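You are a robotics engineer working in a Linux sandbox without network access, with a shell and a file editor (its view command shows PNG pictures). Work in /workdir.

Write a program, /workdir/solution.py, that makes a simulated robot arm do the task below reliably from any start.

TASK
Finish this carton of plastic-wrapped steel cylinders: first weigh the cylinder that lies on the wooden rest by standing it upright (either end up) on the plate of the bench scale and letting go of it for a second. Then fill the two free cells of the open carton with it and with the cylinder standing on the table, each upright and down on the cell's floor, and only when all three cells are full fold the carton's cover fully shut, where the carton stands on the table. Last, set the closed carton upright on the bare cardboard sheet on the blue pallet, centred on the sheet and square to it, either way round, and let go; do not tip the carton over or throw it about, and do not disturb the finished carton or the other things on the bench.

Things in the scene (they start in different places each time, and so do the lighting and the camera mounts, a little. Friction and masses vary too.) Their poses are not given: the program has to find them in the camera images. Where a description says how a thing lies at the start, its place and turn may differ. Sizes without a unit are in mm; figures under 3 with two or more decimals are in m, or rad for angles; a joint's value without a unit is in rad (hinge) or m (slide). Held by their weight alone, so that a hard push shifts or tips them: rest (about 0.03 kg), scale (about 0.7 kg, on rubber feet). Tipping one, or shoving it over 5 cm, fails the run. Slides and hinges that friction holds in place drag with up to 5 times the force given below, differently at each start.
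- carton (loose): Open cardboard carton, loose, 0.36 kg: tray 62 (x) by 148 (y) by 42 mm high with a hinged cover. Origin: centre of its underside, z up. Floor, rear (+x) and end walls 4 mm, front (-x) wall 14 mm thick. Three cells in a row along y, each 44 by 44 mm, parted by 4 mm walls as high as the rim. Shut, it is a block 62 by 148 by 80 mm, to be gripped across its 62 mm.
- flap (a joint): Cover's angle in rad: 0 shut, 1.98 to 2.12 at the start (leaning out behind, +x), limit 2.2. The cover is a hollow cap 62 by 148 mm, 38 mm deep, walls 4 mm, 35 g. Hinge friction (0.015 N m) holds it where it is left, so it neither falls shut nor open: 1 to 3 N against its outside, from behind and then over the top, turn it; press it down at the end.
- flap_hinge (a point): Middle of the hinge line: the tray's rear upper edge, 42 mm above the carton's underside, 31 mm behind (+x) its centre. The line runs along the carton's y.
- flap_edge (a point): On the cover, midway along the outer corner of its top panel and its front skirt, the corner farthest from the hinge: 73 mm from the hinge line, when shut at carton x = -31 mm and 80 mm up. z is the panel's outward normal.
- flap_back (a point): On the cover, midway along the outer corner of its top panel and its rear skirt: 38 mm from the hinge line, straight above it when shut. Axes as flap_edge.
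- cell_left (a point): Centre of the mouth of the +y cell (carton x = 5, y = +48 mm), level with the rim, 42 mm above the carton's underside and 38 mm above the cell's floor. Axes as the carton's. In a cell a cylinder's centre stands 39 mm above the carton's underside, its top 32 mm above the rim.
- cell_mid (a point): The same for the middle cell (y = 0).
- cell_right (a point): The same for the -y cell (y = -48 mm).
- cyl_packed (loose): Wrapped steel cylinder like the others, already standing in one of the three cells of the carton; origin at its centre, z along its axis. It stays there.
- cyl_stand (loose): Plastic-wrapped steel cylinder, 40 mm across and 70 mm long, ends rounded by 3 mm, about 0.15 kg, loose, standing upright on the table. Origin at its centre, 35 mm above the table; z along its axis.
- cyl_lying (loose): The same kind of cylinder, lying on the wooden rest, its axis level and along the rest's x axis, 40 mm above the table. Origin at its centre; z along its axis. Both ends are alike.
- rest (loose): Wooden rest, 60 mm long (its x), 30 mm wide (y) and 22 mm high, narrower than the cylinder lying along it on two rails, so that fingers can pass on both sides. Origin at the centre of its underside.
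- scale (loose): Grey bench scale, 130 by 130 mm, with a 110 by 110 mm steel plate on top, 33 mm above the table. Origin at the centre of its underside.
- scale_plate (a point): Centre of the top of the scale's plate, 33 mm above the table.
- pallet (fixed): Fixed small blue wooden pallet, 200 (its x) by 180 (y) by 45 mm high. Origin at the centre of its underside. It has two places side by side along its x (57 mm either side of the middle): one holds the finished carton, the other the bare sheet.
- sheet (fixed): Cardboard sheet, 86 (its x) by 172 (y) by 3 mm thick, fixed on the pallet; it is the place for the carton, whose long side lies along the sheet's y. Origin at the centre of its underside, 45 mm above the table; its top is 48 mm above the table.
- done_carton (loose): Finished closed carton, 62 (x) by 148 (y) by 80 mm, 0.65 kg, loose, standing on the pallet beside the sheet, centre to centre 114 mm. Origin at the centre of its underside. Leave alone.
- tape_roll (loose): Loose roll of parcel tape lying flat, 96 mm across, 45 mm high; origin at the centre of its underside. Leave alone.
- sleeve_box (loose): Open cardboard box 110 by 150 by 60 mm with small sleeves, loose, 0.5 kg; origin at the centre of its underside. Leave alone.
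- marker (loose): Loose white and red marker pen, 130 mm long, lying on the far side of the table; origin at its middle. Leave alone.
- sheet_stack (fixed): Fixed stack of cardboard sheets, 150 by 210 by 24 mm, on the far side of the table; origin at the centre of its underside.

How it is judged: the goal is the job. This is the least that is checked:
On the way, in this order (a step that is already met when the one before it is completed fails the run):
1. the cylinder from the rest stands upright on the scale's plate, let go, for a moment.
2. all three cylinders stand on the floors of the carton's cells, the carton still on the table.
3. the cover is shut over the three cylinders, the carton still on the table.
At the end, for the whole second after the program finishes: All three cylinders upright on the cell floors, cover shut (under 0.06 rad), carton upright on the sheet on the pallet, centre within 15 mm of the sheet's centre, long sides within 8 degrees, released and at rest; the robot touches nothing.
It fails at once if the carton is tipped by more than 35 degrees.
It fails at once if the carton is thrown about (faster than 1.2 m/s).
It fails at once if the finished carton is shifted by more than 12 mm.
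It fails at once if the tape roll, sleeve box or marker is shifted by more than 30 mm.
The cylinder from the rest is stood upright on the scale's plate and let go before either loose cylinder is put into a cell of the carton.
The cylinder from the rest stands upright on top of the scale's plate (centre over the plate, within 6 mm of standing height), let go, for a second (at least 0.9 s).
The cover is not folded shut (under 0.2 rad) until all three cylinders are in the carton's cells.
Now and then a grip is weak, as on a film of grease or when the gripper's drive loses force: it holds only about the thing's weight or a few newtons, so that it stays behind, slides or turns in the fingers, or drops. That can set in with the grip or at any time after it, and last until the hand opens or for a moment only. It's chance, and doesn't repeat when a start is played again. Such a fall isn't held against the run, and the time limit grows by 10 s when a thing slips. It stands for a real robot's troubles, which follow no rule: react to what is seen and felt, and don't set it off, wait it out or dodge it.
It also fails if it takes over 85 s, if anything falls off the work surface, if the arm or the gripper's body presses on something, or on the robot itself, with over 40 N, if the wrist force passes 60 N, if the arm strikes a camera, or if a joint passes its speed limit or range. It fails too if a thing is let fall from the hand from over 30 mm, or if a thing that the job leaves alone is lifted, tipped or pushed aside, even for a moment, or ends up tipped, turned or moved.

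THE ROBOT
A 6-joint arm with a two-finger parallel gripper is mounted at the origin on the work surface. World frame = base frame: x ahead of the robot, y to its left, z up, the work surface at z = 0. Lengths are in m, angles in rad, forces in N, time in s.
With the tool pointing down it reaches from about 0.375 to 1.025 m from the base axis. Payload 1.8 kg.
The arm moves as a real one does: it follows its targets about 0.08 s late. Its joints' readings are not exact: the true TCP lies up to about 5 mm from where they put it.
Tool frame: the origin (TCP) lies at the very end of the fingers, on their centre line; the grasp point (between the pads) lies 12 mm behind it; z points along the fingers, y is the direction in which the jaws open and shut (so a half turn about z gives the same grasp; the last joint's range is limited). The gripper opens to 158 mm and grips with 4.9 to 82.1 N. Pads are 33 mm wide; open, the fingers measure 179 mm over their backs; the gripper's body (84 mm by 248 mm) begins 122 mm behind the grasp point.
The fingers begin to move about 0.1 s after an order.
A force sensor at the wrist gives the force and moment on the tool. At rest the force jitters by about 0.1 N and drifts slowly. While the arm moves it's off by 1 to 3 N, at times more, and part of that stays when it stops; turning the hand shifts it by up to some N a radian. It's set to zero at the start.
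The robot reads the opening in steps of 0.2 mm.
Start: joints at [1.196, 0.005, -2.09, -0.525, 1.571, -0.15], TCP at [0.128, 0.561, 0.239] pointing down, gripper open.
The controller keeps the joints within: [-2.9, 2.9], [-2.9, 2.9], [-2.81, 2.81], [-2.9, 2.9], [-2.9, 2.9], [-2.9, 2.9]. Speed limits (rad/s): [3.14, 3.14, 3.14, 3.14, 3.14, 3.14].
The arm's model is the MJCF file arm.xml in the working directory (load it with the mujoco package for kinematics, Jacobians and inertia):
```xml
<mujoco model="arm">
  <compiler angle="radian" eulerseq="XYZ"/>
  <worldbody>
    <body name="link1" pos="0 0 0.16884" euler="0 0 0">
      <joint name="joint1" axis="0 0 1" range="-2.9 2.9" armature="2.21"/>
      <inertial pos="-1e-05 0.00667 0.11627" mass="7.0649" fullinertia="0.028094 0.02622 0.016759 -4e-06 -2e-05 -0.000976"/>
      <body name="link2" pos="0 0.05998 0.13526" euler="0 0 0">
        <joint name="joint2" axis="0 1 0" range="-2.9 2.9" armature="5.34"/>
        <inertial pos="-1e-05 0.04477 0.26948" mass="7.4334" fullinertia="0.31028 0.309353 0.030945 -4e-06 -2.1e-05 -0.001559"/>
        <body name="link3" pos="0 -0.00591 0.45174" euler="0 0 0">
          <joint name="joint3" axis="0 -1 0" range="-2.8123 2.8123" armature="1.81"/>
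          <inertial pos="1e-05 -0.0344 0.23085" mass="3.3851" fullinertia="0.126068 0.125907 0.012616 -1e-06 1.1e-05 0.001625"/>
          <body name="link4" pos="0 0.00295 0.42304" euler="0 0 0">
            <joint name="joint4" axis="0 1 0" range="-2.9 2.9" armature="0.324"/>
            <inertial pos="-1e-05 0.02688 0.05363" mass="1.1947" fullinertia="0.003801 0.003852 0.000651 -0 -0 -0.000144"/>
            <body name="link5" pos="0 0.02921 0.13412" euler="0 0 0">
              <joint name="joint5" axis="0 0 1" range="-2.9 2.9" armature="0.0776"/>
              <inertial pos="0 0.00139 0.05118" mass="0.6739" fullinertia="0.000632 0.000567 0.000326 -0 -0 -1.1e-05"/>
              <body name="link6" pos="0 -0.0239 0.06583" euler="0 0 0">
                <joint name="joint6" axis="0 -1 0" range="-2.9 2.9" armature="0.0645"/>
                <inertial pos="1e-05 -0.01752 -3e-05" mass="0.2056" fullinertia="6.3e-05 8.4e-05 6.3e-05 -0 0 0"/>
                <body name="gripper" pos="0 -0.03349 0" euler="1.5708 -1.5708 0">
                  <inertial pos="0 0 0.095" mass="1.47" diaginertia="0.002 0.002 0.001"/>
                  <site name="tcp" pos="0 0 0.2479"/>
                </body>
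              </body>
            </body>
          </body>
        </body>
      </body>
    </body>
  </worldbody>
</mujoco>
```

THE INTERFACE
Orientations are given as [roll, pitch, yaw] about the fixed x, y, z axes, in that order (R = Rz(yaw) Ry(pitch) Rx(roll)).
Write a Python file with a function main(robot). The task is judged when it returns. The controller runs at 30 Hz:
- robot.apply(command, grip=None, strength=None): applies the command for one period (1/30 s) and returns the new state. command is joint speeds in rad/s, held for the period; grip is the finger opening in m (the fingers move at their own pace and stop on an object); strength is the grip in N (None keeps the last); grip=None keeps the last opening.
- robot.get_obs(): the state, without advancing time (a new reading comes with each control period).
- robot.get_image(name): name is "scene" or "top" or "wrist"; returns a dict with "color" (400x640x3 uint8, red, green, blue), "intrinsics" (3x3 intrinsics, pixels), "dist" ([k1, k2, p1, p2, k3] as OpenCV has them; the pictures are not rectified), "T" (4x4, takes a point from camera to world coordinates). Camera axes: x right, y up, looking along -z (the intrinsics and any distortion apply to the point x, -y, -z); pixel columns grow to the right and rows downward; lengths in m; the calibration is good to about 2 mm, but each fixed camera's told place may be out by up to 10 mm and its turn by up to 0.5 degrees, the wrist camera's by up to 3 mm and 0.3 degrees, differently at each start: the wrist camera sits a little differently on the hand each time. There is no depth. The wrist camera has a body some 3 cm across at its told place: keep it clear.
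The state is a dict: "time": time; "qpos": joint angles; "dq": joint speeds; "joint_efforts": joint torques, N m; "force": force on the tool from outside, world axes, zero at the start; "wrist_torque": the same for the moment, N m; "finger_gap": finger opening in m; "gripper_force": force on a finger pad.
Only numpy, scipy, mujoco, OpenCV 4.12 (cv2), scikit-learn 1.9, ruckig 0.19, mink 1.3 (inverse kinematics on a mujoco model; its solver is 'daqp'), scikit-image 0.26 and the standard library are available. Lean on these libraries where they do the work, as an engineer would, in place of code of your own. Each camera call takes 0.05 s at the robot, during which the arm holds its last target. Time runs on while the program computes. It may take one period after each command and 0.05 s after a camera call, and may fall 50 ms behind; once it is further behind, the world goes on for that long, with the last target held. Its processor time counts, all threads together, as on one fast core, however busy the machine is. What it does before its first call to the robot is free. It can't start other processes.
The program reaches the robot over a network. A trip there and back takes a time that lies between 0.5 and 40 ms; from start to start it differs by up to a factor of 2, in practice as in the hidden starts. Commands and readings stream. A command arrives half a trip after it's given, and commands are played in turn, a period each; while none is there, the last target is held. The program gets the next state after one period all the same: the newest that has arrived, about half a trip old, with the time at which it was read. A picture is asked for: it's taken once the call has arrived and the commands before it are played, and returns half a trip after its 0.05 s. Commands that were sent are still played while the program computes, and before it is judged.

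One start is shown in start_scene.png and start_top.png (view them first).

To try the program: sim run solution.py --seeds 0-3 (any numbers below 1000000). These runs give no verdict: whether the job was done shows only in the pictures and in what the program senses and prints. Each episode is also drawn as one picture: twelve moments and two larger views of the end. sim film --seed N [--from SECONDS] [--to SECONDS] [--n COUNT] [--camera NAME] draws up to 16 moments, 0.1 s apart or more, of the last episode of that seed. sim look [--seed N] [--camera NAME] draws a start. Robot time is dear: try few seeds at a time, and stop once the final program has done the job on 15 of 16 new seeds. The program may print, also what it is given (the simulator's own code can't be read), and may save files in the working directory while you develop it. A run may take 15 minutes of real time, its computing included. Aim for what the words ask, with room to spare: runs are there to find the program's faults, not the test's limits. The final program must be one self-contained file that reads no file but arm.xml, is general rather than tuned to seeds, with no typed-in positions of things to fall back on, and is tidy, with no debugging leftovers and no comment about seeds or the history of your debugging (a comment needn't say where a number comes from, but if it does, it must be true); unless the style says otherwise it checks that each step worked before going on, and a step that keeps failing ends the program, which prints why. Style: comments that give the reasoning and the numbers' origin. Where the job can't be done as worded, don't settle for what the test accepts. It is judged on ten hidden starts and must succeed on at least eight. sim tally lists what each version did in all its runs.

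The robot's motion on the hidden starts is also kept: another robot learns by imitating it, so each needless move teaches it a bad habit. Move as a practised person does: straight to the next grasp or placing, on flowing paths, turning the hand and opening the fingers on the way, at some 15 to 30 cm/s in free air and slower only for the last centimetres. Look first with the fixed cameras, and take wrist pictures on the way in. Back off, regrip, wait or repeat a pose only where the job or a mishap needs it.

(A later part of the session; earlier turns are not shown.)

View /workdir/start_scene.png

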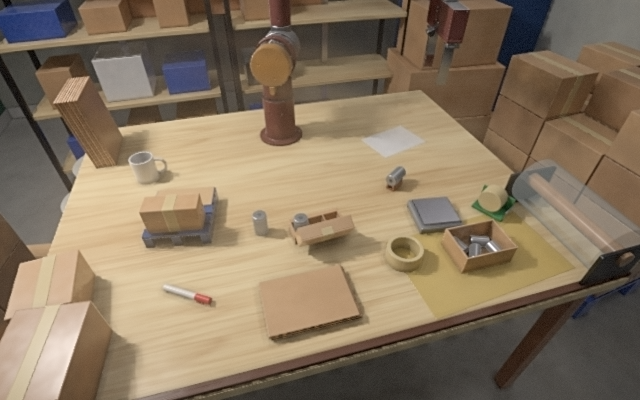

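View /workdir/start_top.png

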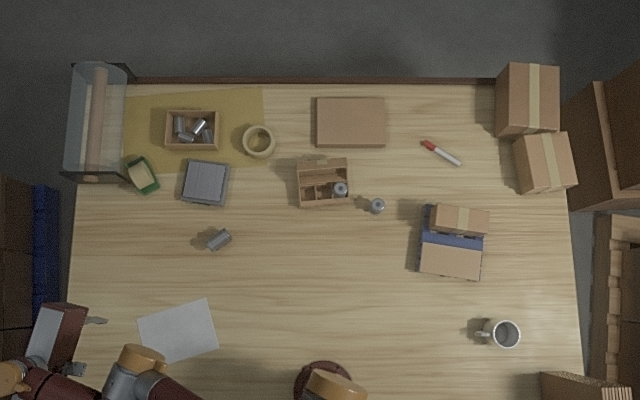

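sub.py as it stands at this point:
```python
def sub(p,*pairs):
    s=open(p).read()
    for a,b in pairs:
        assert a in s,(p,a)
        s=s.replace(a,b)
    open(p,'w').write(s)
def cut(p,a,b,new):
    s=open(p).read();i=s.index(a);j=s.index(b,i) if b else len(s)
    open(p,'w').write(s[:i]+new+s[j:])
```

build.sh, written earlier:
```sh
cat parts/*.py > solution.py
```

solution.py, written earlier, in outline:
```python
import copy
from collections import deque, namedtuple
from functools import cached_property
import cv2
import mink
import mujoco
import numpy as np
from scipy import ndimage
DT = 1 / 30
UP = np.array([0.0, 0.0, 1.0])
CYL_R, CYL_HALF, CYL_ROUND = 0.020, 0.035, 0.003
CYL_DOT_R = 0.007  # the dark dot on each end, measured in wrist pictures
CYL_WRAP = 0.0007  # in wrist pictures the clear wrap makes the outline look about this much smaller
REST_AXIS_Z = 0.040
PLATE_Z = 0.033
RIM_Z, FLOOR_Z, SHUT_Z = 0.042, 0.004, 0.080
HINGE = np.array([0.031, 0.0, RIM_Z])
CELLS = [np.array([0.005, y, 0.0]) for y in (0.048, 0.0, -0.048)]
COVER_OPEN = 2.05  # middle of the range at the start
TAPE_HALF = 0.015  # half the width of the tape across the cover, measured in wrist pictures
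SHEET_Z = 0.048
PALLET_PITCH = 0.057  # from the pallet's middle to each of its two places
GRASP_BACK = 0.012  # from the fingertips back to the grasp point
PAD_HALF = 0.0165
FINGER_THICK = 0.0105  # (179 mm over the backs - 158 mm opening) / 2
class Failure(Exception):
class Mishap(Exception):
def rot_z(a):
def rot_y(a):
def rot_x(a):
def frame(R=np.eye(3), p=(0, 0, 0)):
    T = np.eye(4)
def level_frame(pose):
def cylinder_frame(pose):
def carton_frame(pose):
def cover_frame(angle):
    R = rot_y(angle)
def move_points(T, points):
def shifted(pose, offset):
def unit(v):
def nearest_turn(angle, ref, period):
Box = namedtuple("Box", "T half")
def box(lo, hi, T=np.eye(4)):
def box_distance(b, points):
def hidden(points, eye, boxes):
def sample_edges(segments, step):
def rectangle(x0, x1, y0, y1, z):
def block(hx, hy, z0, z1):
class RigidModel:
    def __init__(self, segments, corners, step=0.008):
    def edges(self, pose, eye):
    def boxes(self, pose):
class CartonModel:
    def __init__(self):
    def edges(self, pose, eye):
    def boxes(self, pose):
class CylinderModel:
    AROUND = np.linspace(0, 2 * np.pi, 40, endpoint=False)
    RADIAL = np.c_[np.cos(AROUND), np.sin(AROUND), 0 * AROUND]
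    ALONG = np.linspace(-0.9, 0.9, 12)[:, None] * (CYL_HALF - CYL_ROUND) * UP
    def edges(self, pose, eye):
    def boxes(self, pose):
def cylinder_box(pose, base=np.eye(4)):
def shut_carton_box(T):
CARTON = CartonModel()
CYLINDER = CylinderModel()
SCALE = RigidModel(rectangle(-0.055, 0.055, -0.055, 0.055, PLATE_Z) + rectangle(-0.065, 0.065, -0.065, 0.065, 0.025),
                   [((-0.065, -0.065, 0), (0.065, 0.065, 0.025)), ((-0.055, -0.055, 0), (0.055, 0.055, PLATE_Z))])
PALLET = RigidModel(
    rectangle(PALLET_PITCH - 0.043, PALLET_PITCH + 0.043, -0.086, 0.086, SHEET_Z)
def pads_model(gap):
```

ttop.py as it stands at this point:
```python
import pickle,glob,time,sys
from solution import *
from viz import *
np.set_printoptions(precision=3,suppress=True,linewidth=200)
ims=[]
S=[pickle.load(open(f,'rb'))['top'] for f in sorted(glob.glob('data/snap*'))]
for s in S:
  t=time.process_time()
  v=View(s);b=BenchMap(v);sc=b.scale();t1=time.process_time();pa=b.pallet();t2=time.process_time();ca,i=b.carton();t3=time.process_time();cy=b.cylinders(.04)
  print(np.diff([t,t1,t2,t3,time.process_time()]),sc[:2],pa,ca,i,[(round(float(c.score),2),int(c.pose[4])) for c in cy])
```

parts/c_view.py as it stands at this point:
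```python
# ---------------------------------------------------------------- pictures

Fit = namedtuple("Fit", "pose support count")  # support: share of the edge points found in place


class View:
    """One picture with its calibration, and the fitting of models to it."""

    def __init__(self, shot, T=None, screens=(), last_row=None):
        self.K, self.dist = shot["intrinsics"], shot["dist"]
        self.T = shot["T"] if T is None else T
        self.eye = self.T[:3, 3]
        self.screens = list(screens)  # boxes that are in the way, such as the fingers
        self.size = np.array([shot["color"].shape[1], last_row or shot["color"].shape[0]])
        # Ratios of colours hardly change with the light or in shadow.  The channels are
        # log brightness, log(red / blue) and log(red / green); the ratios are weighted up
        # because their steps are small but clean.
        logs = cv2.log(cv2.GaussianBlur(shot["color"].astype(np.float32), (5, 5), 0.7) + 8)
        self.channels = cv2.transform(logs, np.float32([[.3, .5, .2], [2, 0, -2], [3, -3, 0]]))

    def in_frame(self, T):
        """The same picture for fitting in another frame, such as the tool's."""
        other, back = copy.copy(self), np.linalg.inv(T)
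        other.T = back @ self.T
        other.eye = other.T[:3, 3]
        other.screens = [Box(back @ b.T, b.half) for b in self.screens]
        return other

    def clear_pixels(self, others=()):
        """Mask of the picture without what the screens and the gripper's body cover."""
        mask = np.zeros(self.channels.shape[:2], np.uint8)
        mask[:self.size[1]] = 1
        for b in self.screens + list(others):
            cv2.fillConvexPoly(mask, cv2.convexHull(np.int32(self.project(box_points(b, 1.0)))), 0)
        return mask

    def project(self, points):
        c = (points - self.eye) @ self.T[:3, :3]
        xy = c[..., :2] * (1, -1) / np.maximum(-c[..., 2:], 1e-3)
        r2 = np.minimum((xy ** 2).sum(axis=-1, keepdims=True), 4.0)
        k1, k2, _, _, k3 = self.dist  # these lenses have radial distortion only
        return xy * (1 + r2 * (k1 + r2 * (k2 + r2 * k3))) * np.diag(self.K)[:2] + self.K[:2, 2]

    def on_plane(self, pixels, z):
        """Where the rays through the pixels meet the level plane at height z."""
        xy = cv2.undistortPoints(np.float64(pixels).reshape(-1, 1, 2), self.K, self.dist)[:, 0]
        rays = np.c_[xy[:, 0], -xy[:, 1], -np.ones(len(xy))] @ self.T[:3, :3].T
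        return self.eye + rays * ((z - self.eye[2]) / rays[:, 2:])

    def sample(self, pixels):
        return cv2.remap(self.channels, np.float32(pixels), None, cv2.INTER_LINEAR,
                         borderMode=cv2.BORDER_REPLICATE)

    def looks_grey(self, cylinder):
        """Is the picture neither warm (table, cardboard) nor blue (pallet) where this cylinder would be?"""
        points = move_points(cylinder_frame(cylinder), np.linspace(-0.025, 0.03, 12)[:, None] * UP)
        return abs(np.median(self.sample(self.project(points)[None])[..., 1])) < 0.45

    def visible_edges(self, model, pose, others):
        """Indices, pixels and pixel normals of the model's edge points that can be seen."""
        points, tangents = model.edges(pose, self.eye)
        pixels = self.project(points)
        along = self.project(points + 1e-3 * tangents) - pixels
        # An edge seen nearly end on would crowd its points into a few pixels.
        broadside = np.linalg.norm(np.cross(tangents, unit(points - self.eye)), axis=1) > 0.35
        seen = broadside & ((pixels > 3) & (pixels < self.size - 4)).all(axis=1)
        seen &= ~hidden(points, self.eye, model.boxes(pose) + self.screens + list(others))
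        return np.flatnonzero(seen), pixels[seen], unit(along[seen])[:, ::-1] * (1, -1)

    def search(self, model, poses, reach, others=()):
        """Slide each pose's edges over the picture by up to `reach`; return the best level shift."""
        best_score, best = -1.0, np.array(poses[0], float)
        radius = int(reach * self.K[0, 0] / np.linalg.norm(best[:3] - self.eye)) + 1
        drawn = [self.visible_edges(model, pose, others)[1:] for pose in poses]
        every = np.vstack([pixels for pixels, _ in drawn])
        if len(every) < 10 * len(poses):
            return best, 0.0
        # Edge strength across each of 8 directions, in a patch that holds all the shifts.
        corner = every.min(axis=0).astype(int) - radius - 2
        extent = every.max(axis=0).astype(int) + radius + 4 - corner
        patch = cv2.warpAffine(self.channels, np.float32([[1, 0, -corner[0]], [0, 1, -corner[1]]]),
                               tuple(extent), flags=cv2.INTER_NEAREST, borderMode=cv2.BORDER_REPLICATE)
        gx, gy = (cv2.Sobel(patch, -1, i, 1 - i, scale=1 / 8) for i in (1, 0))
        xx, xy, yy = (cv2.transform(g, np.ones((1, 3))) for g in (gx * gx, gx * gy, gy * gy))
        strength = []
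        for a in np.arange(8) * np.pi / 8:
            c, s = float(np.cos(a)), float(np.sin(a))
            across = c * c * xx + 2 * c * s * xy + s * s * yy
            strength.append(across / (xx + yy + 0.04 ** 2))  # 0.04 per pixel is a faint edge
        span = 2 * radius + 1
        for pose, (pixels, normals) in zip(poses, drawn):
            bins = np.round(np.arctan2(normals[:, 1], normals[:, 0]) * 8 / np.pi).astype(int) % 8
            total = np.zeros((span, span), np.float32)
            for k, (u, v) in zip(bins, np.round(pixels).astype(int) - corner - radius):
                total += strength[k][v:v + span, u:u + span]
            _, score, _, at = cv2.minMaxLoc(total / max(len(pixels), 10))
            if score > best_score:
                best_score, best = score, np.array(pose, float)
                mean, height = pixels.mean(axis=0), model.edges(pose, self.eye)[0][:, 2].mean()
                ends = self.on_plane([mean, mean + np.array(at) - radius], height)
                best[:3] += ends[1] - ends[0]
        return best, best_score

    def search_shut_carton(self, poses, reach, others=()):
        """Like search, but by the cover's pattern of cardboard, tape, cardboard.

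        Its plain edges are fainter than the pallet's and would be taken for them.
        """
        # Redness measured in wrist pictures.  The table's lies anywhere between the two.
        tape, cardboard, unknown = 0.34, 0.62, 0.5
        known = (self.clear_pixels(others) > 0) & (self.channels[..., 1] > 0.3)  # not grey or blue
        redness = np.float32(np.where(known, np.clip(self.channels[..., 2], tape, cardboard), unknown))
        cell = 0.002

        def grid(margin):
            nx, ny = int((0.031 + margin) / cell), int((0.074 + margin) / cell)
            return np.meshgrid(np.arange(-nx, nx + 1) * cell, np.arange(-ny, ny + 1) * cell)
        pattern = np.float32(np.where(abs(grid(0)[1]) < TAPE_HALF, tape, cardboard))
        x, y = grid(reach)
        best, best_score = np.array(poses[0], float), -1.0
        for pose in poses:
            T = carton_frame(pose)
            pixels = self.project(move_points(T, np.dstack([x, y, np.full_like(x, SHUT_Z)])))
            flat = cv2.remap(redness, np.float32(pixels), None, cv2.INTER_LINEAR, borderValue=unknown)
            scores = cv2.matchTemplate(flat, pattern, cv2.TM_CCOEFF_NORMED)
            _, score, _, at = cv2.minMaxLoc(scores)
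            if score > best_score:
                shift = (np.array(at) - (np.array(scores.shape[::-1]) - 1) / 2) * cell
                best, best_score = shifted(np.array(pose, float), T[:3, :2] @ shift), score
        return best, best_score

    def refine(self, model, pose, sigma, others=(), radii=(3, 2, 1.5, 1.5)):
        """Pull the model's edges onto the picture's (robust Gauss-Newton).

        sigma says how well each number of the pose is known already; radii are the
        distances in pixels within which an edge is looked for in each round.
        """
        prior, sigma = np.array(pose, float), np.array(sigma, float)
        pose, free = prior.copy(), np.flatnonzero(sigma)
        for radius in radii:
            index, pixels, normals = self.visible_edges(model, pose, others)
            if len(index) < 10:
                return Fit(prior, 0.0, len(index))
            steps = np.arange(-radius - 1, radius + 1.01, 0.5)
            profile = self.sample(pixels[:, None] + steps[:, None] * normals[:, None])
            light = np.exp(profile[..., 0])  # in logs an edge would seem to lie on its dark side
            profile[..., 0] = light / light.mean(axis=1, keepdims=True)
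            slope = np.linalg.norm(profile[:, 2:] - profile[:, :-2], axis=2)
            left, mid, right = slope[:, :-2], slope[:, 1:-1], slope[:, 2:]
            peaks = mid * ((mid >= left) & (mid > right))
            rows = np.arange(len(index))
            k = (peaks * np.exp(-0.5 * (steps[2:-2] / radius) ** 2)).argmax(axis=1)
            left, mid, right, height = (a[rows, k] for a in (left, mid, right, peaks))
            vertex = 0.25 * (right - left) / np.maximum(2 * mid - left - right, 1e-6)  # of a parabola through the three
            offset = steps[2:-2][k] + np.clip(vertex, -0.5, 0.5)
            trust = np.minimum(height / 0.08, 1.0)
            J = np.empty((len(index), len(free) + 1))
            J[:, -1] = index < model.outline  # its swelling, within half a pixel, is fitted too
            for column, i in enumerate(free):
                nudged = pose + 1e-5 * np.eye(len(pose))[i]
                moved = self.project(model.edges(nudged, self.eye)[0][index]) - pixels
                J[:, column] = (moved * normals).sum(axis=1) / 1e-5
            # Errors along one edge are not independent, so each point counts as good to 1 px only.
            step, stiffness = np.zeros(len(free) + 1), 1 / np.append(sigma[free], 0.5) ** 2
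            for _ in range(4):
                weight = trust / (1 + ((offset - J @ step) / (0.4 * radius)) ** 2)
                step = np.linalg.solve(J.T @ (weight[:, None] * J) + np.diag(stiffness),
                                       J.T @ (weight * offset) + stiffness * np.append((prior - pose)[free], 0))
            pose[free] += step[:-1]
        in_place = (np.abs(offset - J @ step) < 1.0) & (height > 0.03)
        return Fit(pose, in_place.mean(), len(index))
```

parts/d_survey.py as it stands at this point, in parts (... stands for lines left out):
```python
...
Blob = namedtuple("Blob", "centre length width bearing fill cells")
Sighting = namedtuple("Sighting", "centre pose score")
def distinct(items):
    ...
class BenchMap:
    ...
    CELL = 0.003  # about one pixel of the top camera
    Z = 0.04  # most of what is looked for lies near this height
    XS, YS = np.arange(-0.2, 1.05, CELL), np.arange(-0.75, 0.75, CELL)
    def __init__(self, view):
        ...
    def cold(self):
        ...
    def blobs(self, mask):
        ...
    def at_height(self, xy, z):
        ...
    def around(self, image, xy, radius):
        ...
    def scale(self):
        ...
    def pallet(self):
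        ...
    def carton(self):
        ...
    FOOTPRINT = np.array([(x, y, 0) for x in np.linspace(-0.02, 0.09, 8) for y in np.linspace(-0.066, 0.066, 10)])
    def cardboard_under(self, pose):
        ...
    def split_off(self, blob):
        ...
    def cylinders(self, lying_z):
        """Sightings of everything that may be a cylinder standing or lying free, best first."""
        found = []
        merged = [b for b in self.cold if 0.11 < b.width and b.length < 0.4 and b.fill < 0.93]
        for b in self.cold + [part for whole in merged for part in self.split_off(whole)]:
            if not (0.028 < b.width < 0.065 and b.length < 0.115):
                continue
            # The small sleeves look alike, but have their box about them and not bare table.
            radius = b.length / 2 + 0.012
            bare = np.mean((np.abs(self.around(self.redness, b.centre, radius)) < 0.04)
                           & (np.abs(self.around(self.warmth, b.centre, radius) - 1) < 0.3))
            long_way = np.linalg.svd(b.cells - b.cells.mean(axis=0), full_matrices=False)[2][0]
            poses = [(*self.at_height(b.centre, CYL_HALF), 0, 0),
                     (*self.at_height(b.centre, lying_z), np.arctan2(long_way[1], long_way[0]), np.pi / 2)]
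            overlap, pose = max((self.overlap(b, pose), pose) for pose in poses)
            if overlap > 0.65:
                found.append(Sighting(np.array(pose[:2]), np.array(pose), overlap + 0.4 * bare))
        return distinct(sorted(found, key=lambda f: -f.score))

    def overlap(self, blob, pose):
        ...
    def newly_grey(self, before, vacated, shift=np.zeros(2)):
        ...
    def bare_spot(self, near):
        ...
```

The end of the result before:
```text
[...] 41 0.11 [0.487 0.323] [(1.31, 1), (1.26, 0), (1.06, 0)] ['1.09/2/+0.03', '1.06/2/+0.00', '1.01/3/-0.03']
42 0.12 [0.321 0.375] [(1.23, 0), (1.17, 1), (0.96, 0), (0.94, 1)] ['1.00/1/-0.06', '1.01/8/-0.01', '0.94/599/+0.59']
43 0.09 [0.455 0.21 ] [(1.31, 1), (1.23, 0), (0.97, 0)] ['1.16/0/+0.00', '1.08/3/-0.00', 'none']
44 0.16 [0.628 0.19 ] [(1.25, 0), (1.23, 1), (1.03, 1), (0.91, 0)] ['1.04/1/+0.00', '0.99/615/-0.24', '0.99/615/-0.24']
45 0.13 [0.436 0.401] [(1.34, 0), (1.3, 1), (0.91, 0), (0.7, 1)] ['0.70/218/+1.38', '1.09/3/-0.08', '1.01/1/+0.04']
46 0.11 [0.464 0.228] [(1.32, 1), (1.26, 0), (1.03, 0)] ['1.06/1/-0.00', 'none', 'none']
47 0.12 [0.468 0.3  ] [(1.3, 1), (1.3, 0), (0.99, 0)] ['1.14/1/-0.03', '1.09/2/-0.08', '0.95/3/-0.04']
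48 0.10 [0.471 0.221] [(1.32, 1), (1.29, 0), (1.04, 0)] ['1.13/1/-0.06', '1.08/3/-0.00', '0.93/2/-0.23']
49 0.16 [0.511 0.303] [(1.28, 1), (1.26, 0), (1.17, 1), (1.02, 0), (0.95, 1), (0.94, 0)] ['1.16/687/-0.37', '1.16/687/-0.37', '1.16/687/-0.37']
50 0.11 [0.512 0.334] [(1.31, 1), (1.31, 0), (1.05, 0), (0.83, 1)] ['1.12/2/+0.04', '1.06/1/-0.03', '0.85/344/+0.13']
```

```bash
cd /workdir && cat > t5.py <<'E'
import pickle,glob,time
from solution import *
np.set_printoptions(precision=3,suppress=True,linewidth=200)
ims=[];W=[]
for k,f in enumerate(sorted(glob.glob('data/snap*'))):
  s=pickle.load(open(f,'rb'))['top']; v=View(s); b=BenchMap(v); cy=b.cylinders(.04); ca,i=b.carton(); seat=move_points(carton_frame(ca),CELLS[i])[:2]
  for n,c in enumerate(cy):
    pts=move_points(cylinder_frame(c.pose), np.linspace(-0.025, 0.03, 12)[:, None] * UP); w=np.median(v.sample(v.project(pts)[None])[..., 1])
    if n<2: W.append(w)
    elif np.linalg.norm(c.centre-seat)>.03:
      u=np.int32(v.project(c.pose[:3])); im=cv2.copyMakeBorder(s['color'][...,::-1],40,40,40,40,0)[u[1]:u[1]+80,u[0]:u[0]+80]
      im=cv2.resize(im,(200,200)); cv2.putText(im,f'{k} {c.score:.2f} w{w:.2f}',(3,15),0,.5,(0,255,0),1); ims.append(im)
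print(min(W),max(W))
while len(ims)%9: ims.append(ims[0]*0)
cv2.imwrite('m.png',np.vstack([np.hstack(ims[i:i+9]) for i in range(0,len(ims),9)]))
E
python t5.py
```

View /workdir/m.png

```text
-0.20591447 0.06992118
```

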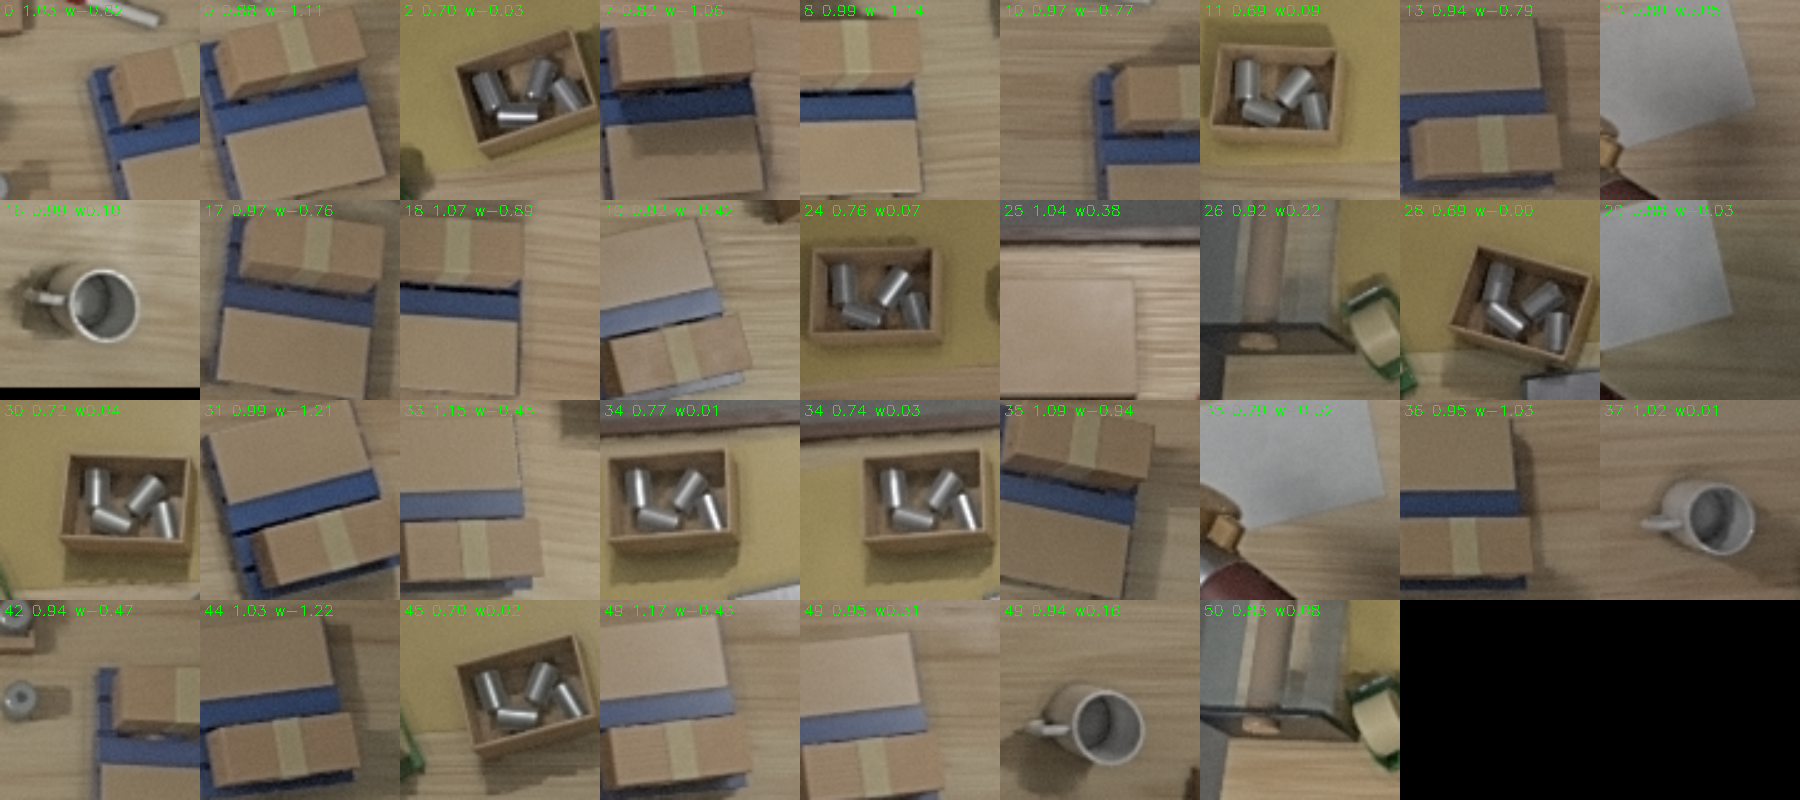

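```bash
cd /workdir && python - <<'E'
from sub import sub
sub('parts/c_view.py',("def looks_grey(self, cylinder):","def looks_grey(self, cylinder, within=0.45):"),("[..., 1])) < 0.45","[..., 1])) < within"))
sub('parts/d_survey.py',("            if overlap > 0.65:\n","            if overlap > 0.65 and self.view.looks_grey(pose, 0.35):  # in top pictures steel is within 0.21\n"))
E
sh build.sh; cat > t6.py <<'E'
import pickle,glob,time
from solution import *
ims=[]
for k,f in enumerate(sorted(glob.glob('data/snap*'))):
  s=pickle.load(open(f,'rb'))['top']; v=View(s); b=BenchMap(v); cy=b.cylinders(.04); ca,i=b.carton(); seat=move_points(carton_frame(ca),CELLS[i])[:2]
  cy=[c for c in cy if np.linalg.norm(c.centre-seat)>.03]
  print(k,[(round(float(c.score),2),int(c.pose[4])) for c in cy],end='; ')
  if k<20: continue
  im=cv2.resize(s['color'][...,::-1],None,fx=2,fy=2)
  for m,p,c in [(SCALE,b.scale(),(0,255,0)),(PALLET,b.pallet(),(0,255,255)),(CARTON,ca,(0,255,0)),(CYLINDER,[c for c in cy if c.pose[4]>1][0].pose,(0,0,255)),(CYLINDER,[c for c in cy if c.pose[4]<1][0].pose,(255,0,0))]:
    for u in v.visible_edges(m,p,[])[1]: cv2.circle(im,tuple(np.int32(u*2+1)),1,c,-1)
  ims.append(cv2.resize(im[230:650,260:1020],(494,273),interpolation=cv2.INTER_AREA))
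while len(ims)%4: ims.append(ims[0]*0)
cv2.imwrite('m.png',np.vstack([np.hstack(ims[i:i+4]) for i in range(0,len(ims),4)]))
E
python t6.py
```

View /workdir/m.png

```text
0 [(1.33, 1), (1.22, 0)]; 1 [(1.32, 1), (1.32, 0)]; 2 [(1.29, 1), (1.27, 0), (0.7, 1)]; 3 [(1.25, 1), (1.22, 0)]; 4 [(1.31, 1), (1.28, 0)]; 5 [(1.3, 1), (1.29, 0)]; 6 [(1.31, 1), (1.27, 0)]; 7 [(1.3, 1), (1.26, 0)]; 8 [(1.32, 1), (1.29, 0)]; 9 [(1.24, 0), (1.18, 1)]; 10 [(1.35, 0), (1.32, 1)]; 11 [(1.31, 1), (1.29, 0), (0.69, 0)]; 12 [(1.32, 1), (1.27, 0)]; 13 [(1.31, 1), (1.29, 0), (0.89, 1)]; 14 [(1.32, 1), (1.25, 0)]; 15 [(1.33, 1), (1.32, 0)]; 16 [(1.33, 1), (1.26, 0), (0.99, 1)]; 17 [(1.31, 0), (1.3, 1)]; 18 [(1.34, 0), (1.23, 1)]; 19 [(1.27, 0), (1.24, 1)]; 20 [(1.35, 0), (1.17, 1)]; 21 [(1.29, 0), (1.24, 1)]; 22 [(1.19, 0), (1.18, 1)]; 23 [(1.35, 1), (1.24, 0)]; 24 [(1.33, 1), (1.25, 0), (0.76, 0)]; 25 [(1.31, 1), (1.28, 0)]; 26 [(1.31, 1), (1.26, 0), (0.92, 1)]; 27 [(1.28, 1), (1.24, 0)]; 28 [(1.28, 1), (1.27, 0), (0.69, 1)]; 29 [(1.31, 1), (1.28, 0), (0.88, 1)]; 30 [(1.3, 0), (1.19, 1), (0.72, 1)]; 31 [(1.32, 1), (1.28, 0)]; 32 [(1.33, 1), (1.3, 0)]; 33 [(1.28, 1), (1.24, 0)]; 34 [(1.3, 1), (1.27, 0), (0.77, 1), (0.74, 1)]; 35 [(1.29, 0), (1.29, 1), (0.79, 0)]; 36 [(1.28, 1), (1.2, 0)]; 37 [(1.3, 1), (1.28, 0), (1.02, 1)]; 38 [(1.28, 0), (1.21, 1)]; 39 [(1.31, 1), (1.25, 0)]; 40 [(1.33, 1), (1.27, 0)]; 41 [(1.31, 1), (1.26, 0)]; 42 [(1.23, 0), (1.17, 1)]; 43 [(1.31, 1), (1.23, 0)]; 44 [(1.25, 0), (1.23, 1)]; 45 [(1.34, 0), (1.3, 1), (0.7, 1)]; 46 [(1.32, 1), (1.26, 0)]; 47 [(1.3, 1), (1.3, 0)]; 48 [(1.32, 1), (1.29, 0)]; 49 [(1.28, 1), (1.26, 0), (0.95, 1), (0.94, 0)]; 50 [(1.31, 1), (1.31, 0), (0.83, 1)];
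```

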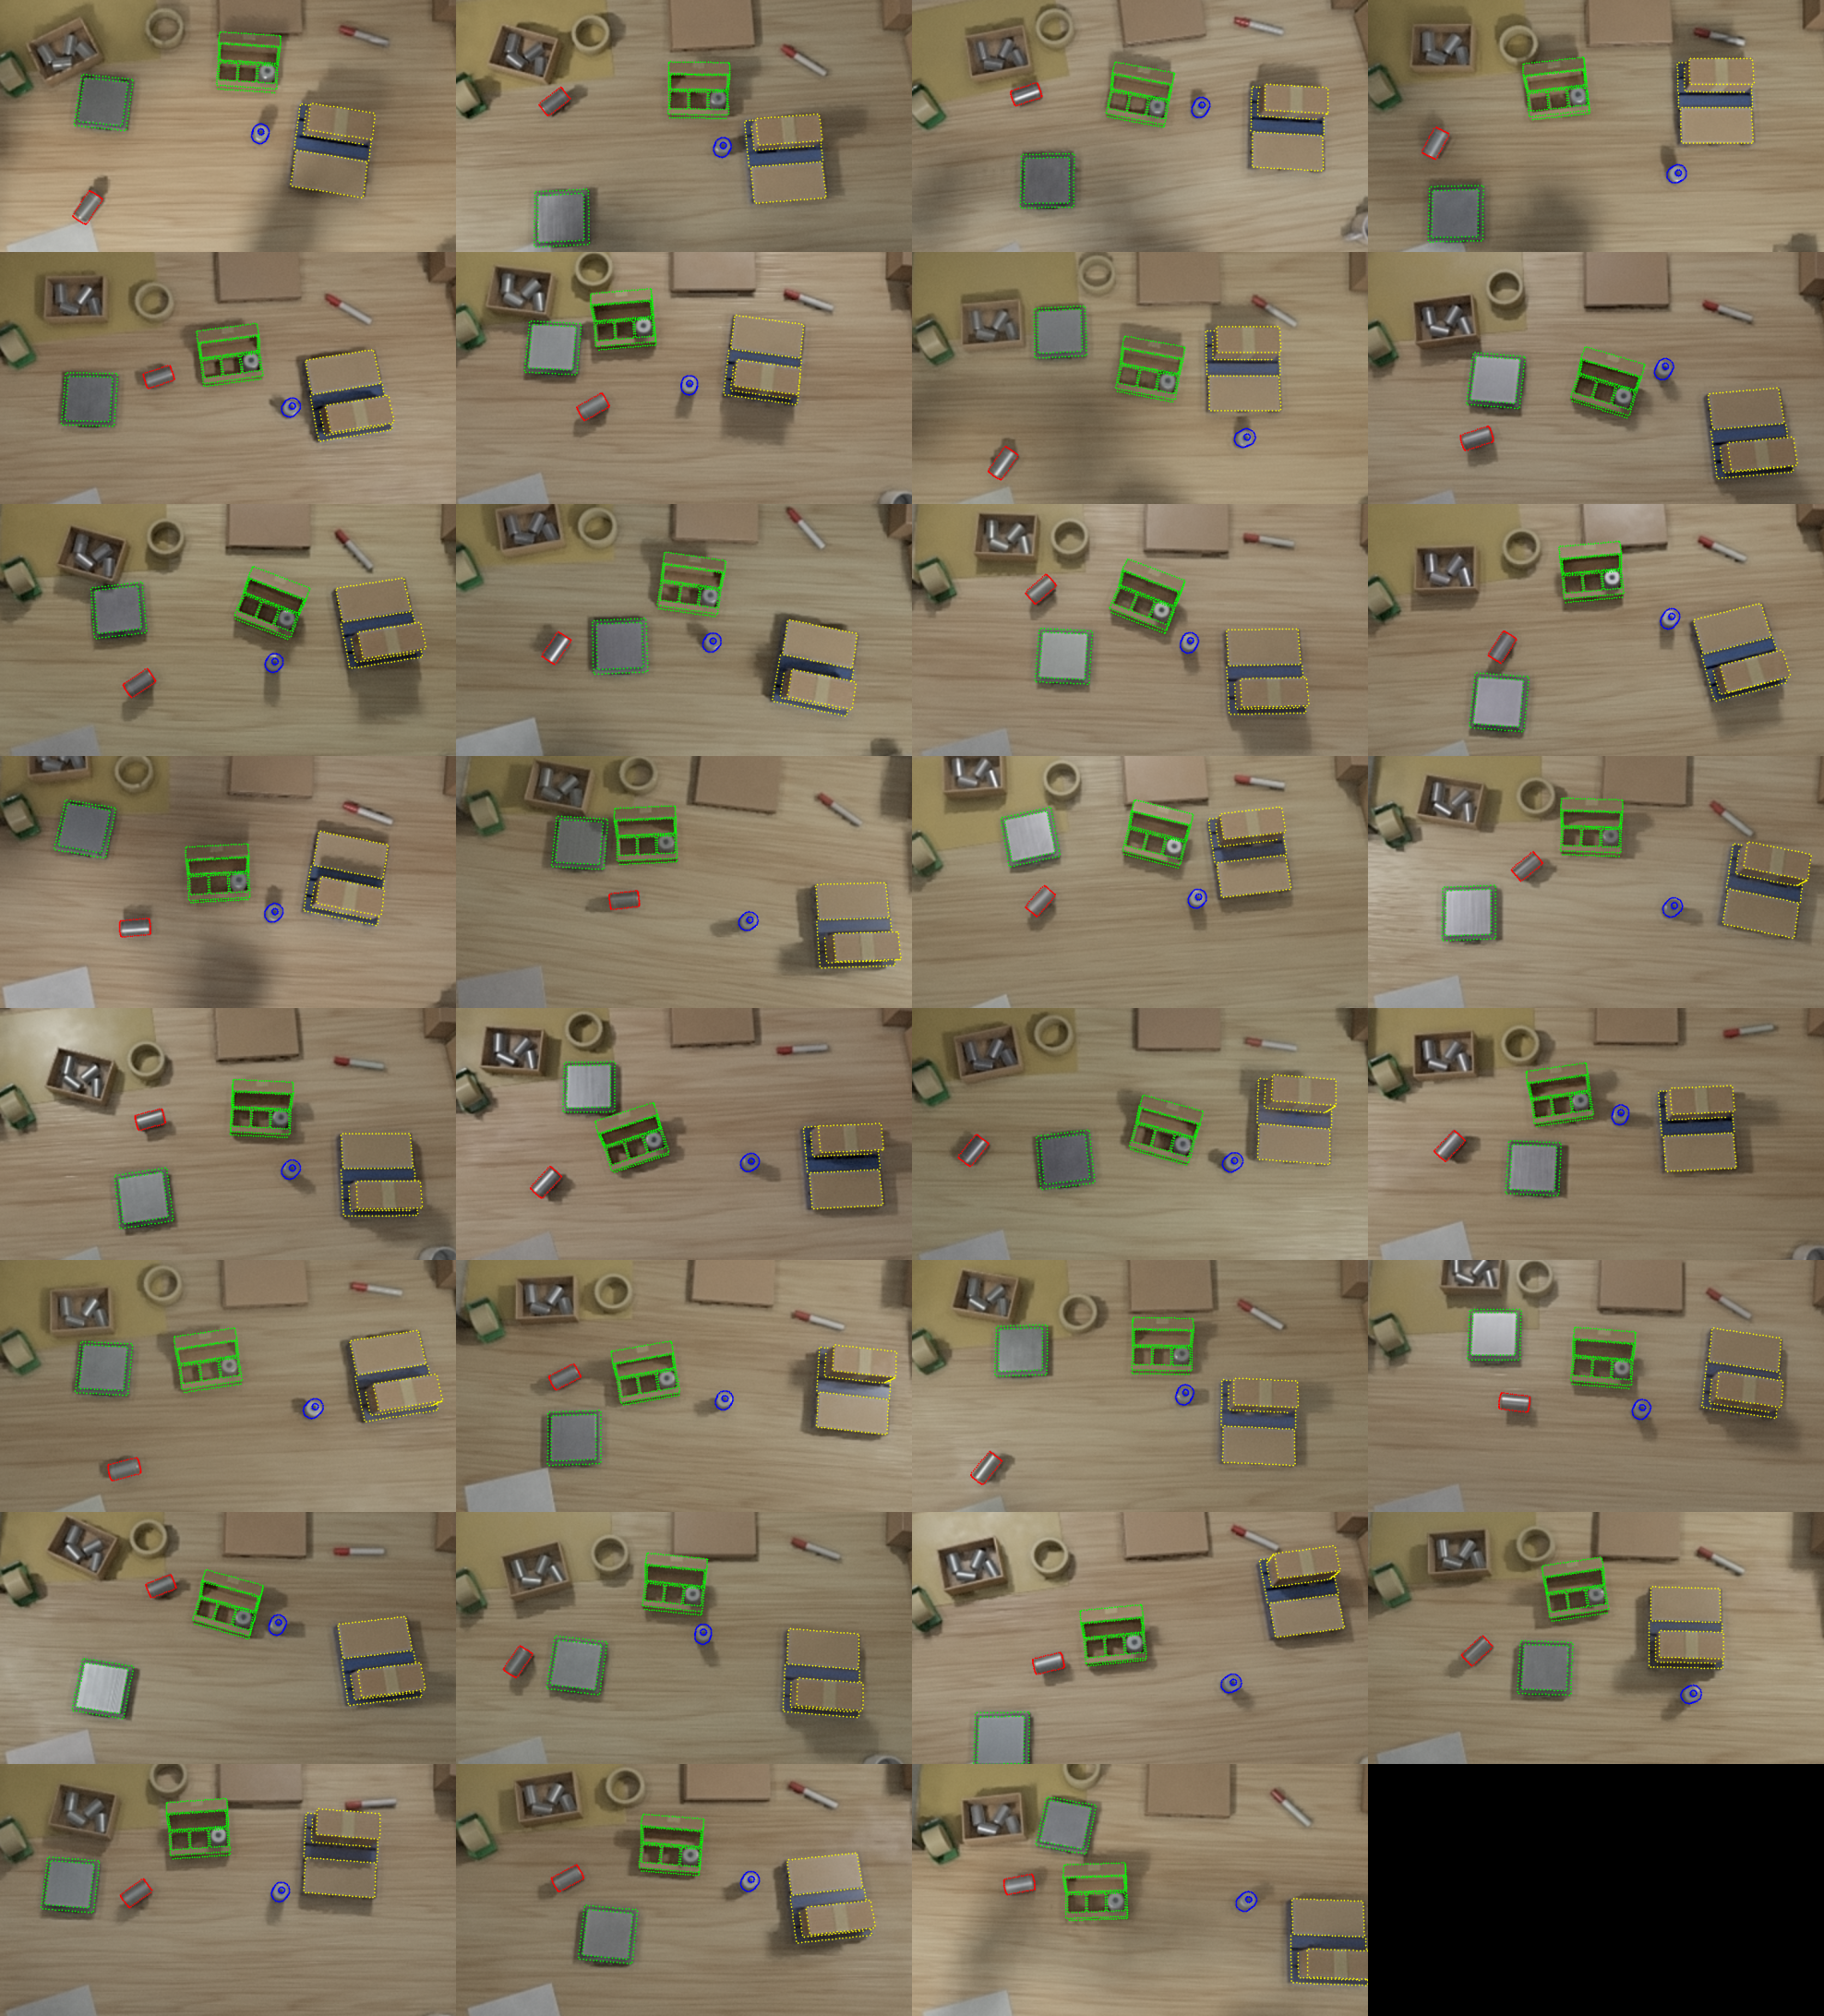

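```bash
cd /workdir && cat > t7.py <<'E'
import pickle,glob,sys
import solution as S
from solution import *
model=mujoco.MjModel.from_xml_path('arm.xml')
class Fake:
    def __init__(s,d): s.d=d; s.o=dict(d['obs']); s.o['force']=np.zeros(3); s.stop=0; s.g=0.158; s.Q=[]
    def get_obs(s): return s.o
    def apply(s,c,grip=None,strength=None):
        o=dict(s.o); o['qpos']=o['qpos']+np.array(c)*DT; o['dq']=np.array(c); o['time']+=DT
        if grip is not None: s.g=grip
        o['finger_gap']=max(o['finger_gap']+np.clip(s.g-o['finger_gap'],-.005,.005),s.stop if s.g==0 else 0); o['gripper_force']=45.
        s.o=o; s.Q.append(o['qpos']); return o
    def get_image(s,n): return s.d[n]
class J(Job):
    def look(s): return None,s.arm.tool()
    def fit_cylinder(s,v,g,r): return Fit(g.copy(),1,99)
    def fit_open_carton(s,v,o): return Fit(s.carton.copy(),1,99)
    def fit_shut_carton(s,v,p,*a): return Fit(s.carton.copy(),1,99)
    def see_pallet(s,*a): pass
    def see_held(s,*a): pass
    def see_carried(s,*a): pass
    def close_on(s,n,w,st,weight=0): s.robot.stop=w; s.arm.grip(st); s.robot.stop=w
    def shut_cover(s): s.robot.stop=0; Job.shut_cover(s)
    def best_pose(s,*a,**k):
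        p,r=Job.best_pose(s,*a,**k); s.rooms.append((round(r*1000),round(float(p[3]),1),round(float(p[4]),1))); return p,r
def lower(s,w,**k): s.move(w,NEAR,0.02); return 0.
Arm.lower=lower
tk=Arm.tick
def tick(s,*a):
    tk(s,*a); s.err=max(getattr(s,'err',0),np.linalg.norm(s.wanted.get_transform_frame_to_world('tcp','site').translation()-tool_frame(s.pose)[:3,3]))
Arm.tick=tick
import io,contextlib
for k,f in enumerate(sorted(glob.glob('data/snap*'))):
    r=Fake(pickle.load(open(f,'rb'))); j=J(r,model); j.rooms=[]; b=io.StringIO()
    with contextlib.redirect_stdout(b):
        try: j.run()
        except Failure as e: print(e)
    Q=np.array(r.Q); print(k,f't {j.arm.time:.1f} ikerr {j.arm.err*1000:.1f} qmax',np.round(np.abs(Q).max(0),1),'q5',np.round([Q[:,4].min(),Q[:,4].max()],1),j.rooms,b.getvalue().strip()[:20])
E
python t7.py
```

```text
0 t 23.5 ikerr 0.4 qmax [1.2 0.6 2.7 1.3 2.3 2.3] q5 [0.9 2.3] [(18, -1.5, -0.8), (17, -1.4, 0.8), (49, -1.8, 0.0), (32, -1.8, 0.0)] done: the carton is 
1 t 23.6 ikerr 0.3 qmax [1.2 0.6 2.6 1.2 2.4 2.2] q5 [0.9 2.4] [(18, -1.2, -0.8), (18, -1.3, 0.8), (49, -1.4, 0.0), (47, -1.4, 0.0)] done: the carton is 
2 t 24.1 ikerr 0.4 qmax [1.2 0.7 2.7 1.4 2.3 2.2] q5 [0.8 2.3] [(18, -1.1, -0.8), (17, -1.4, 0.8), (49, -1.6, 0.0), (58, -1.6, 0.0)] done: the carton is 
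3 t 23.4 ikerr 0.4 qmax [1.2 0.6 2.7 1.3 2.3 2.3] q5 [0.9 2.3] [(18, -1.5, -0.8), (17, -1.4, 0.8), (49, -1.7, 0.0), (37, -1.7, 0.0)] done: the carton is 
4 t 23.4 ikerr 0.3 qmax [1.2 0.6 2.6 1.3 2.3 2.1] q5 [0.8 2.3] [(18, -1.0, -0.8), (17, -1.3, 0.8), (49, -1.6, 0.0), (43, -1.6, 0.0)] done: the carton is 
5 t 24.1 ikerr 0.2 qmax [1.2 0.6 2.6 1.4 2.4 2.1] q5 [0.8 2.4] [(18, -1.3, -0.8), (17, -1.4, 0.8), (49, -1.6, 0.0), (69, -1.6, 0.0)] done: the carton is 
6 t 22.9 ikerr 0.4 qmax [1.2 0.7 2.6 1.8 2.3 2.1] q5 [0.8 2.3] [(18, -0.7, -0.8), (17, -1.1, 0.8), (49, -1.5, 0.0), (47, -1.5, 0.0)] done: the carton is 
7 t 22.8 ikerr 0.3 qmax [1.2 0.5 2.6 1.2 2.3 2.2] q5 [0.9 2.3] [(18, -1.0, -0.8), (17, -1.3, 0.8), (49, -1.7, 0.0), (25, -1.7, 0.0)] done: the carton is 
8 t 24.0 ikerr 0.3 qmax [1.2 0.6 2.8 1.4 2.3 2.3] q5 [0.9 2.3] [(18, -1.3, -0.8), (17, -1.2, 0.8), (49, -1.6, 0.0), (108, -1.6, 0.0)] done: the carton is 
9 t 23.6 ikerr 0.3 qmax [1.2 0.8 2.5 1.2 2.3 2.3] q5 [0.9 2.3] [(18, -1.4, -0.8), (17, -1.5, 0.8), (49, -1.5, 0.0), (36, -1.5, 0.0)] done: the carton is 
10 t 24.1 ikerr 0.4 qmax [1.2 0.6 2.5 1.3 2.3 2.1] q5 [0.8 2.3] [(18, -1.1, -0.8), (17, -1.4, 0.8), (49, -1.7, 0.0), (118, -1.7, 0.0)] done: the carton is 
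11 t 23.7 ikerr 0.3 qmax [1.2 0.6 2.6 1.5 2.4 2.3] q5 [0.8 2.4] [(18, -1.2, -0.8), (18, -1.5, 0.8), (49, -1.8, 0.0), (65, -1.8, 0.0)] done: the carton is 
12 t 23.9 ikerr 0.3 qmax [1.2 0.6 2.4 1.2 2.3 2.1] q5 [0.8 2.3] [(18, -1.1, -0.8), (17, -1.4, 0.8), (49, -1.7, 0.0), (27, -1.7, 0.0)] done: the carton is 
13 t 23.6 ikerr 0.4 qmax [1.2 0.5 2.5 1.3 2.3 2.1] q5 [0.8 2.3] [(18, -0.9, -0.8), (17, -1.4, 0.8), (49, -1.8, 0.0), (29, -1.8, 0.0)] done: the carton is 
14 t 23.1 ikerr 0.3 qmax [1.2 0.6 2.5 1.4 2.3 2.2] q5 [0.8 2.3] [(18, -0.7, -0.8), (17, -1.3, 0.8), (49, -1.9, 0.0), (80, -1.9, 0.0)] done: the carton is 
15 t 24.8 ikerr 0.3 qmax [1.2 0.6 2.6 1.2 2.3 2.4] q5 [0.9 2.3] [(18, -1.4, -0.8), (17, -1.2, 0.8), (49, -1.1, 0.0), (157, -1.1, 0.0)] done: the carton is 
16 t 24.2 ikerr 0.2 qmax [1.2 0.5 2.6 1.4 2.4 2.2] q5 [0.8 2.4] [(18, -1.2, -0.8), (17, -1.5, 0.8), (49, -1.8, 0.0), (60, -1.8, 0.0)] done: the carton is 
17 t 22.8 ikerr 0.3 qmax [1.2 0.5 2.6 1.3 2.3 2.1] q5 [0.8 2.3] [(18, -0.9, -0.8), (17, -1.2, 0.8), (49, -1.6, 0.0), (51, -1.6, 0.0)] done: the carton is 
18 t 23.6 ikerr 0.2 qmax [1.2 0.5 2.5 1.3 2.3 2. ] q5 [0.8 2.3] [(18, -1.1, -0.8), (17, -1.2, 0.8), (49, -1.3, 0.0), (44, -1.3, 0.0)] done: the carton is 
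19 t 23.8 ikerr 0.3 qmax [1.2 0.6 2.6 1.8 2.3 2.4] q5 [0.9 2.3] [(18, -1.4, -0.8), (18, -1.7, 0.8), (48, -1.9, 0.0), (66, -1.9, 0.0)] done: the carton is 
20 t 23.3 ikerr 0.3 qmax [1.3 0.5 2.6 1.4 2.3 2.1] q5 [0.8 2.3] [(18, -0.6, -0.8), (17, -1.1, 0.8), (49, -1.7, 0.0), (65, -1.7, 0.0)] done: the carton is 
21 t 24.1 ikerr 0.2 qmax [1.2 0.7 2.7 1.4 2.3 2.2] q5 [0.8 2.3] [(18, -0.9, -0.8), (17, -1.0, 0.8), (49, -1.6, 0.0), (36, -1.6, 0.0)] done: the carton is 
22 t 23.9 ikerr 0.3 qmax [1.2 0.7 2.7 1.4 2.3 2.3] q5 [0.9 2.3] [(18, -1.4, -0.8), (17, -1.4, 0.8), (49, -1.9, 0.0), (61, -1.9, 0.0)] done: the carton is 
23 t 24.5 ikerr 0.3 qmax [1.2 0.8 2.7 1.6 2.3 2.2] q5 [0.8 2.3] [(18, -0.5, -0.8), (17, -1.0, 0.8), (49, -1.5, 0.0), (28, -1.5, 0.0)] done: the carton is 
24 t 23.5 ikerr 0.2 qmax [1.2 0.5 2.6 1.3 2.4 2.1] q5 [0.8 2.4] [(18, -1.3, -0.8), (17, -1.4, 0.8), (49, -1.5, 0.0), (33, -1.5, 0.0)] done: the carton is 
25 t 23.1 ikerr 0.3 qmax [1.2 0.5 2.6 1.3 2.3 2. ] q5 [0.8 2.3] [(18, -1.0, -0.8), (17, -1.3, 0.8), (49, -1.5, 0.0), (63, -1.5, 0.0)] done: the carton is 
26 t 23.4 ikerr 0.3 qmax [1.2 0.6 2.6 1.4 2.3 2. ] q5 [0.8 2.3] [(18, -0.6, -0.8), (17, -1.2, 0.8), (49, -1.8, 0.0), (19, -1.8, 0.0)] done: the carton is 
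27 t 23.2 ikerr 0.4 qmax [1.2 0.5 2.5 1.3 2.3 2.3] q5 [0.9 2.3] [(18, -1.3, -0.8), (18, -1.6, 0.8), (49, -1.9, 0.0), (30, -1.9, 0.0)] done: the carton is 
28 t 22.8 ikerr 0.3 qmax [1.2 0.5 2.6 1.3 2.3 2.3] q5 [0.8 2.3] [(18, -1.0, -0.8), (17, -1.4, 0.8), (49, -1.9, 0.0), (30, -1.9, 0.0)] done: the carton is 
29 t 22.3 ikerr 0.4 qmax [1.2 0.8 2.6 1.9 2.1 1.8] q5 [0.8 2.1] [(18, -0.5, -0.8), (17, -1.1, 0.8), (49, -1.7, 0.0), (28, -1.7, 0.0)] done: the carton is 
30 t 22.9 ikerr 0.3 qmax [1.2 0.8 2.6 1.6 2.3 2.2] q5 [0.8 2.3] [(18, -0.8, -0.8), (17, -1.4, 0.8), (49, -1.9, 0.0), (47, -1.9, 0.0)] done: the carton is 
31 t 23.7 ikerr 0.5 qmax [1.2 0.9 2.7 2.1 2.2 1.9] q5 [0.8 2.2] [(18, -0.6, -0.8), (17, -1.1, 0.8), (49, -1.5, 0.0), (37, -1.5, 0.0)] done: the carton is 
32 t 24.2 ikerr 0.2 qmax [1.2 0.6 2.7 1.3 2.4 2.4] q5 [1.  2.4] [(18, -1.4, -0.8), (18, -1.4, 0.8), (49, -1.5, 0.0), (38, -1.5, 0.0)] done: the carton is 
33 t 24.7 ikerr 0.3 qmax [1.2 0.5 2.6 1.2 2.3 2.1] q5 [0.8 2.3] [(18, -1.3, -0.8), (18, -1.4, 0.8), (49, -1.4, 0.0), (147, -1.4, 0.0)] done: the carton is 
34 t 23.4 ikerr 0.4 qmax [1.2 0.7 2.6 1.6 2.3 2.2] q5 [0.8 2.3] [(18, -0.7, -0.8), (17, -1.3, 0.8), (49, -1.9, 0.0), (23, -1.9, 0.0)] done: the carton is 
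35 t 24.5 ikerr 0.4 qmax [1.2 0.8 2.6 1.8 2.3 2. ] q5 [0.8 2.3] [(18, -0.8, -0.8), (17, -1.2, 0.8), (49, -1.5, 0.0), (98, -1.5, 0.0)] done: the carton is 
36 t 23.5 ikerr 0.3 qmax [1.2 0.6 2.7 1.3 2.3 2.1] q5 [0.8 2.3] [(18, -1.4, -0.8), (17, -1.3, 0.8), (49, -1.7, 0.0), (43, -1.7, 0.0)] done: the carton is 
37 t 24.9 ikerr 0.3 qmax [1.2 0.6 2.6 1.4 2.2 1.9] q5 [0.8 2.2] [(18, -0.8, -0.8), (17, -1.0, 0.8), (49, -1.3, 0.0), (111, -1.3, 0.0)] done: the carton is 
38 t 22.8 ikerr 0.3 qmax [1.2 0.7 2.6 1.4 2.2 2.1] q5 [0.8 2.2] [(18, -0.6, -0.8), (17, -1.2, 0.8), (49, -1.8, 0.0), (29, -1.8, 0.0)] done: the carton is 
39 t 23.1 ikerr 0.4 qmax [1.2 0.6 2.6 1.4 2.1 1.8] q5 [0.8 2.1] [(18, -0.7, -0.8), (17, -1.1, 0.8), (49, -1.4, 0.0), (50, -1.4, 0.0)] done: the carton is 
40 t 24.2 ikerr 0.3 qmax [1.2 0.6 2.5 1.2 2.4 2.5] q5 [1.  2.4] [(18, -1.4, -0.8), (17, -1.4, 0.8), (49, -1.5, 0.0), (97, -1.5, 0.0)] done: the carton is 
41 t 23.7 ikerr 0.4 qmax [1.2 0.6 2.6 1.3 2.3 2. ] q5 [0.8 2.3] [(18, -1.0, -0.8), (17, -1.2, 0.8), (49, -1.3, 0.0), (87, -1.3, 0.0)] done: the carton is 
42 t 23.1 ikerr 0.3 qmax [1.2 0.6 2.6 1.3 2.3 2. ] q5 [0.8 2.3] [(18, -0.7, -0.8), (17, -1.2, 0.8), (49, -1.6, 0.0), (16, -1.6, 0.0)] done: the carton is 
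43 t 23.9 ikerr 0.3 qmax [1.2 0.6 2.5 1.2 2.4 2.5] q5 [1.  2.4] [(18, -1.7, -0.8), (17, -1.6, 0.8), (49, -1.6, 0.0), (17, -1.6, 0.0)] done: the carton is 
44 t 24.1 ikerr 0.3 qmax [1.2 0.7 2.7 1.7 2.4 2.4] q5 [0.8 2.4] [(18, -1.2, -0.8), (17, -1.5, 0.8), (48, -1.8, 0.0), (41, -1.8, 0.0)] done: the carton is 
45 t 22.9 ikerr 0.4 qmax [1.2 0.7 2.5 1.5 2.2 2. ] q5 [0.8 2.2] [(18, -0.5, -0.8), (17, -1.1, 0.8), (49, -1.7, 0.0), (17, -2.2, 0.0)] done: the carton is 
46 t 25.1 ikerr 0.2 qmax [1.2 0.5 2.7 1.5 2.3 2.3] q5 [0.9 2.3] [(18, -1.4, -0.8), (17, -1.2, 0.8), (48, -1.6, 0.0), (115, -1.6, 0.0)] done: the carton is 
47 t 24.2 ikerr 0.4 qmax [1.2 0.6 2.6 1.5 2.1 1.7] q5 [0.8 2.1] [(18, -0.8, -0.8), (17, -1.1, 0.8), (49, -1.4, 0.0), (18, -1.4, 0.0)] done: the carton is 
48 t 23.9 ikerr 0.2 qmax [1.2 0.6 2.6 1.4 2.3 2. ] q5 [0.8 2.3] [(18, -0.9, -0.8), (17, -1.2, 0.8), (49, -1.5, 0.0), (40, -1.5, 0.0)] done: the carton is 
49 t 23.5 ikerr 0.4 qmax [1.2 0.6 2.7 1.3 2.3 2. ] q5 [0.8 2.3] [(18, -1.1, -0.8), (17, -1.4, 0.8), (49, -1.7, 0.0), (66, -1.7, 0.0)] done: the carton is 
50 t 25.6 ikerr 0.4 qmax [1.2 0.6 2.5 1.3 2.3 2.3] q5 [0.9 2.3] [(18, -1.3, -0.8), (17, -1.4, 0.8), (49, -1.5, 0.0), (86, -1.5, 0.0)] done: the carton is
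```

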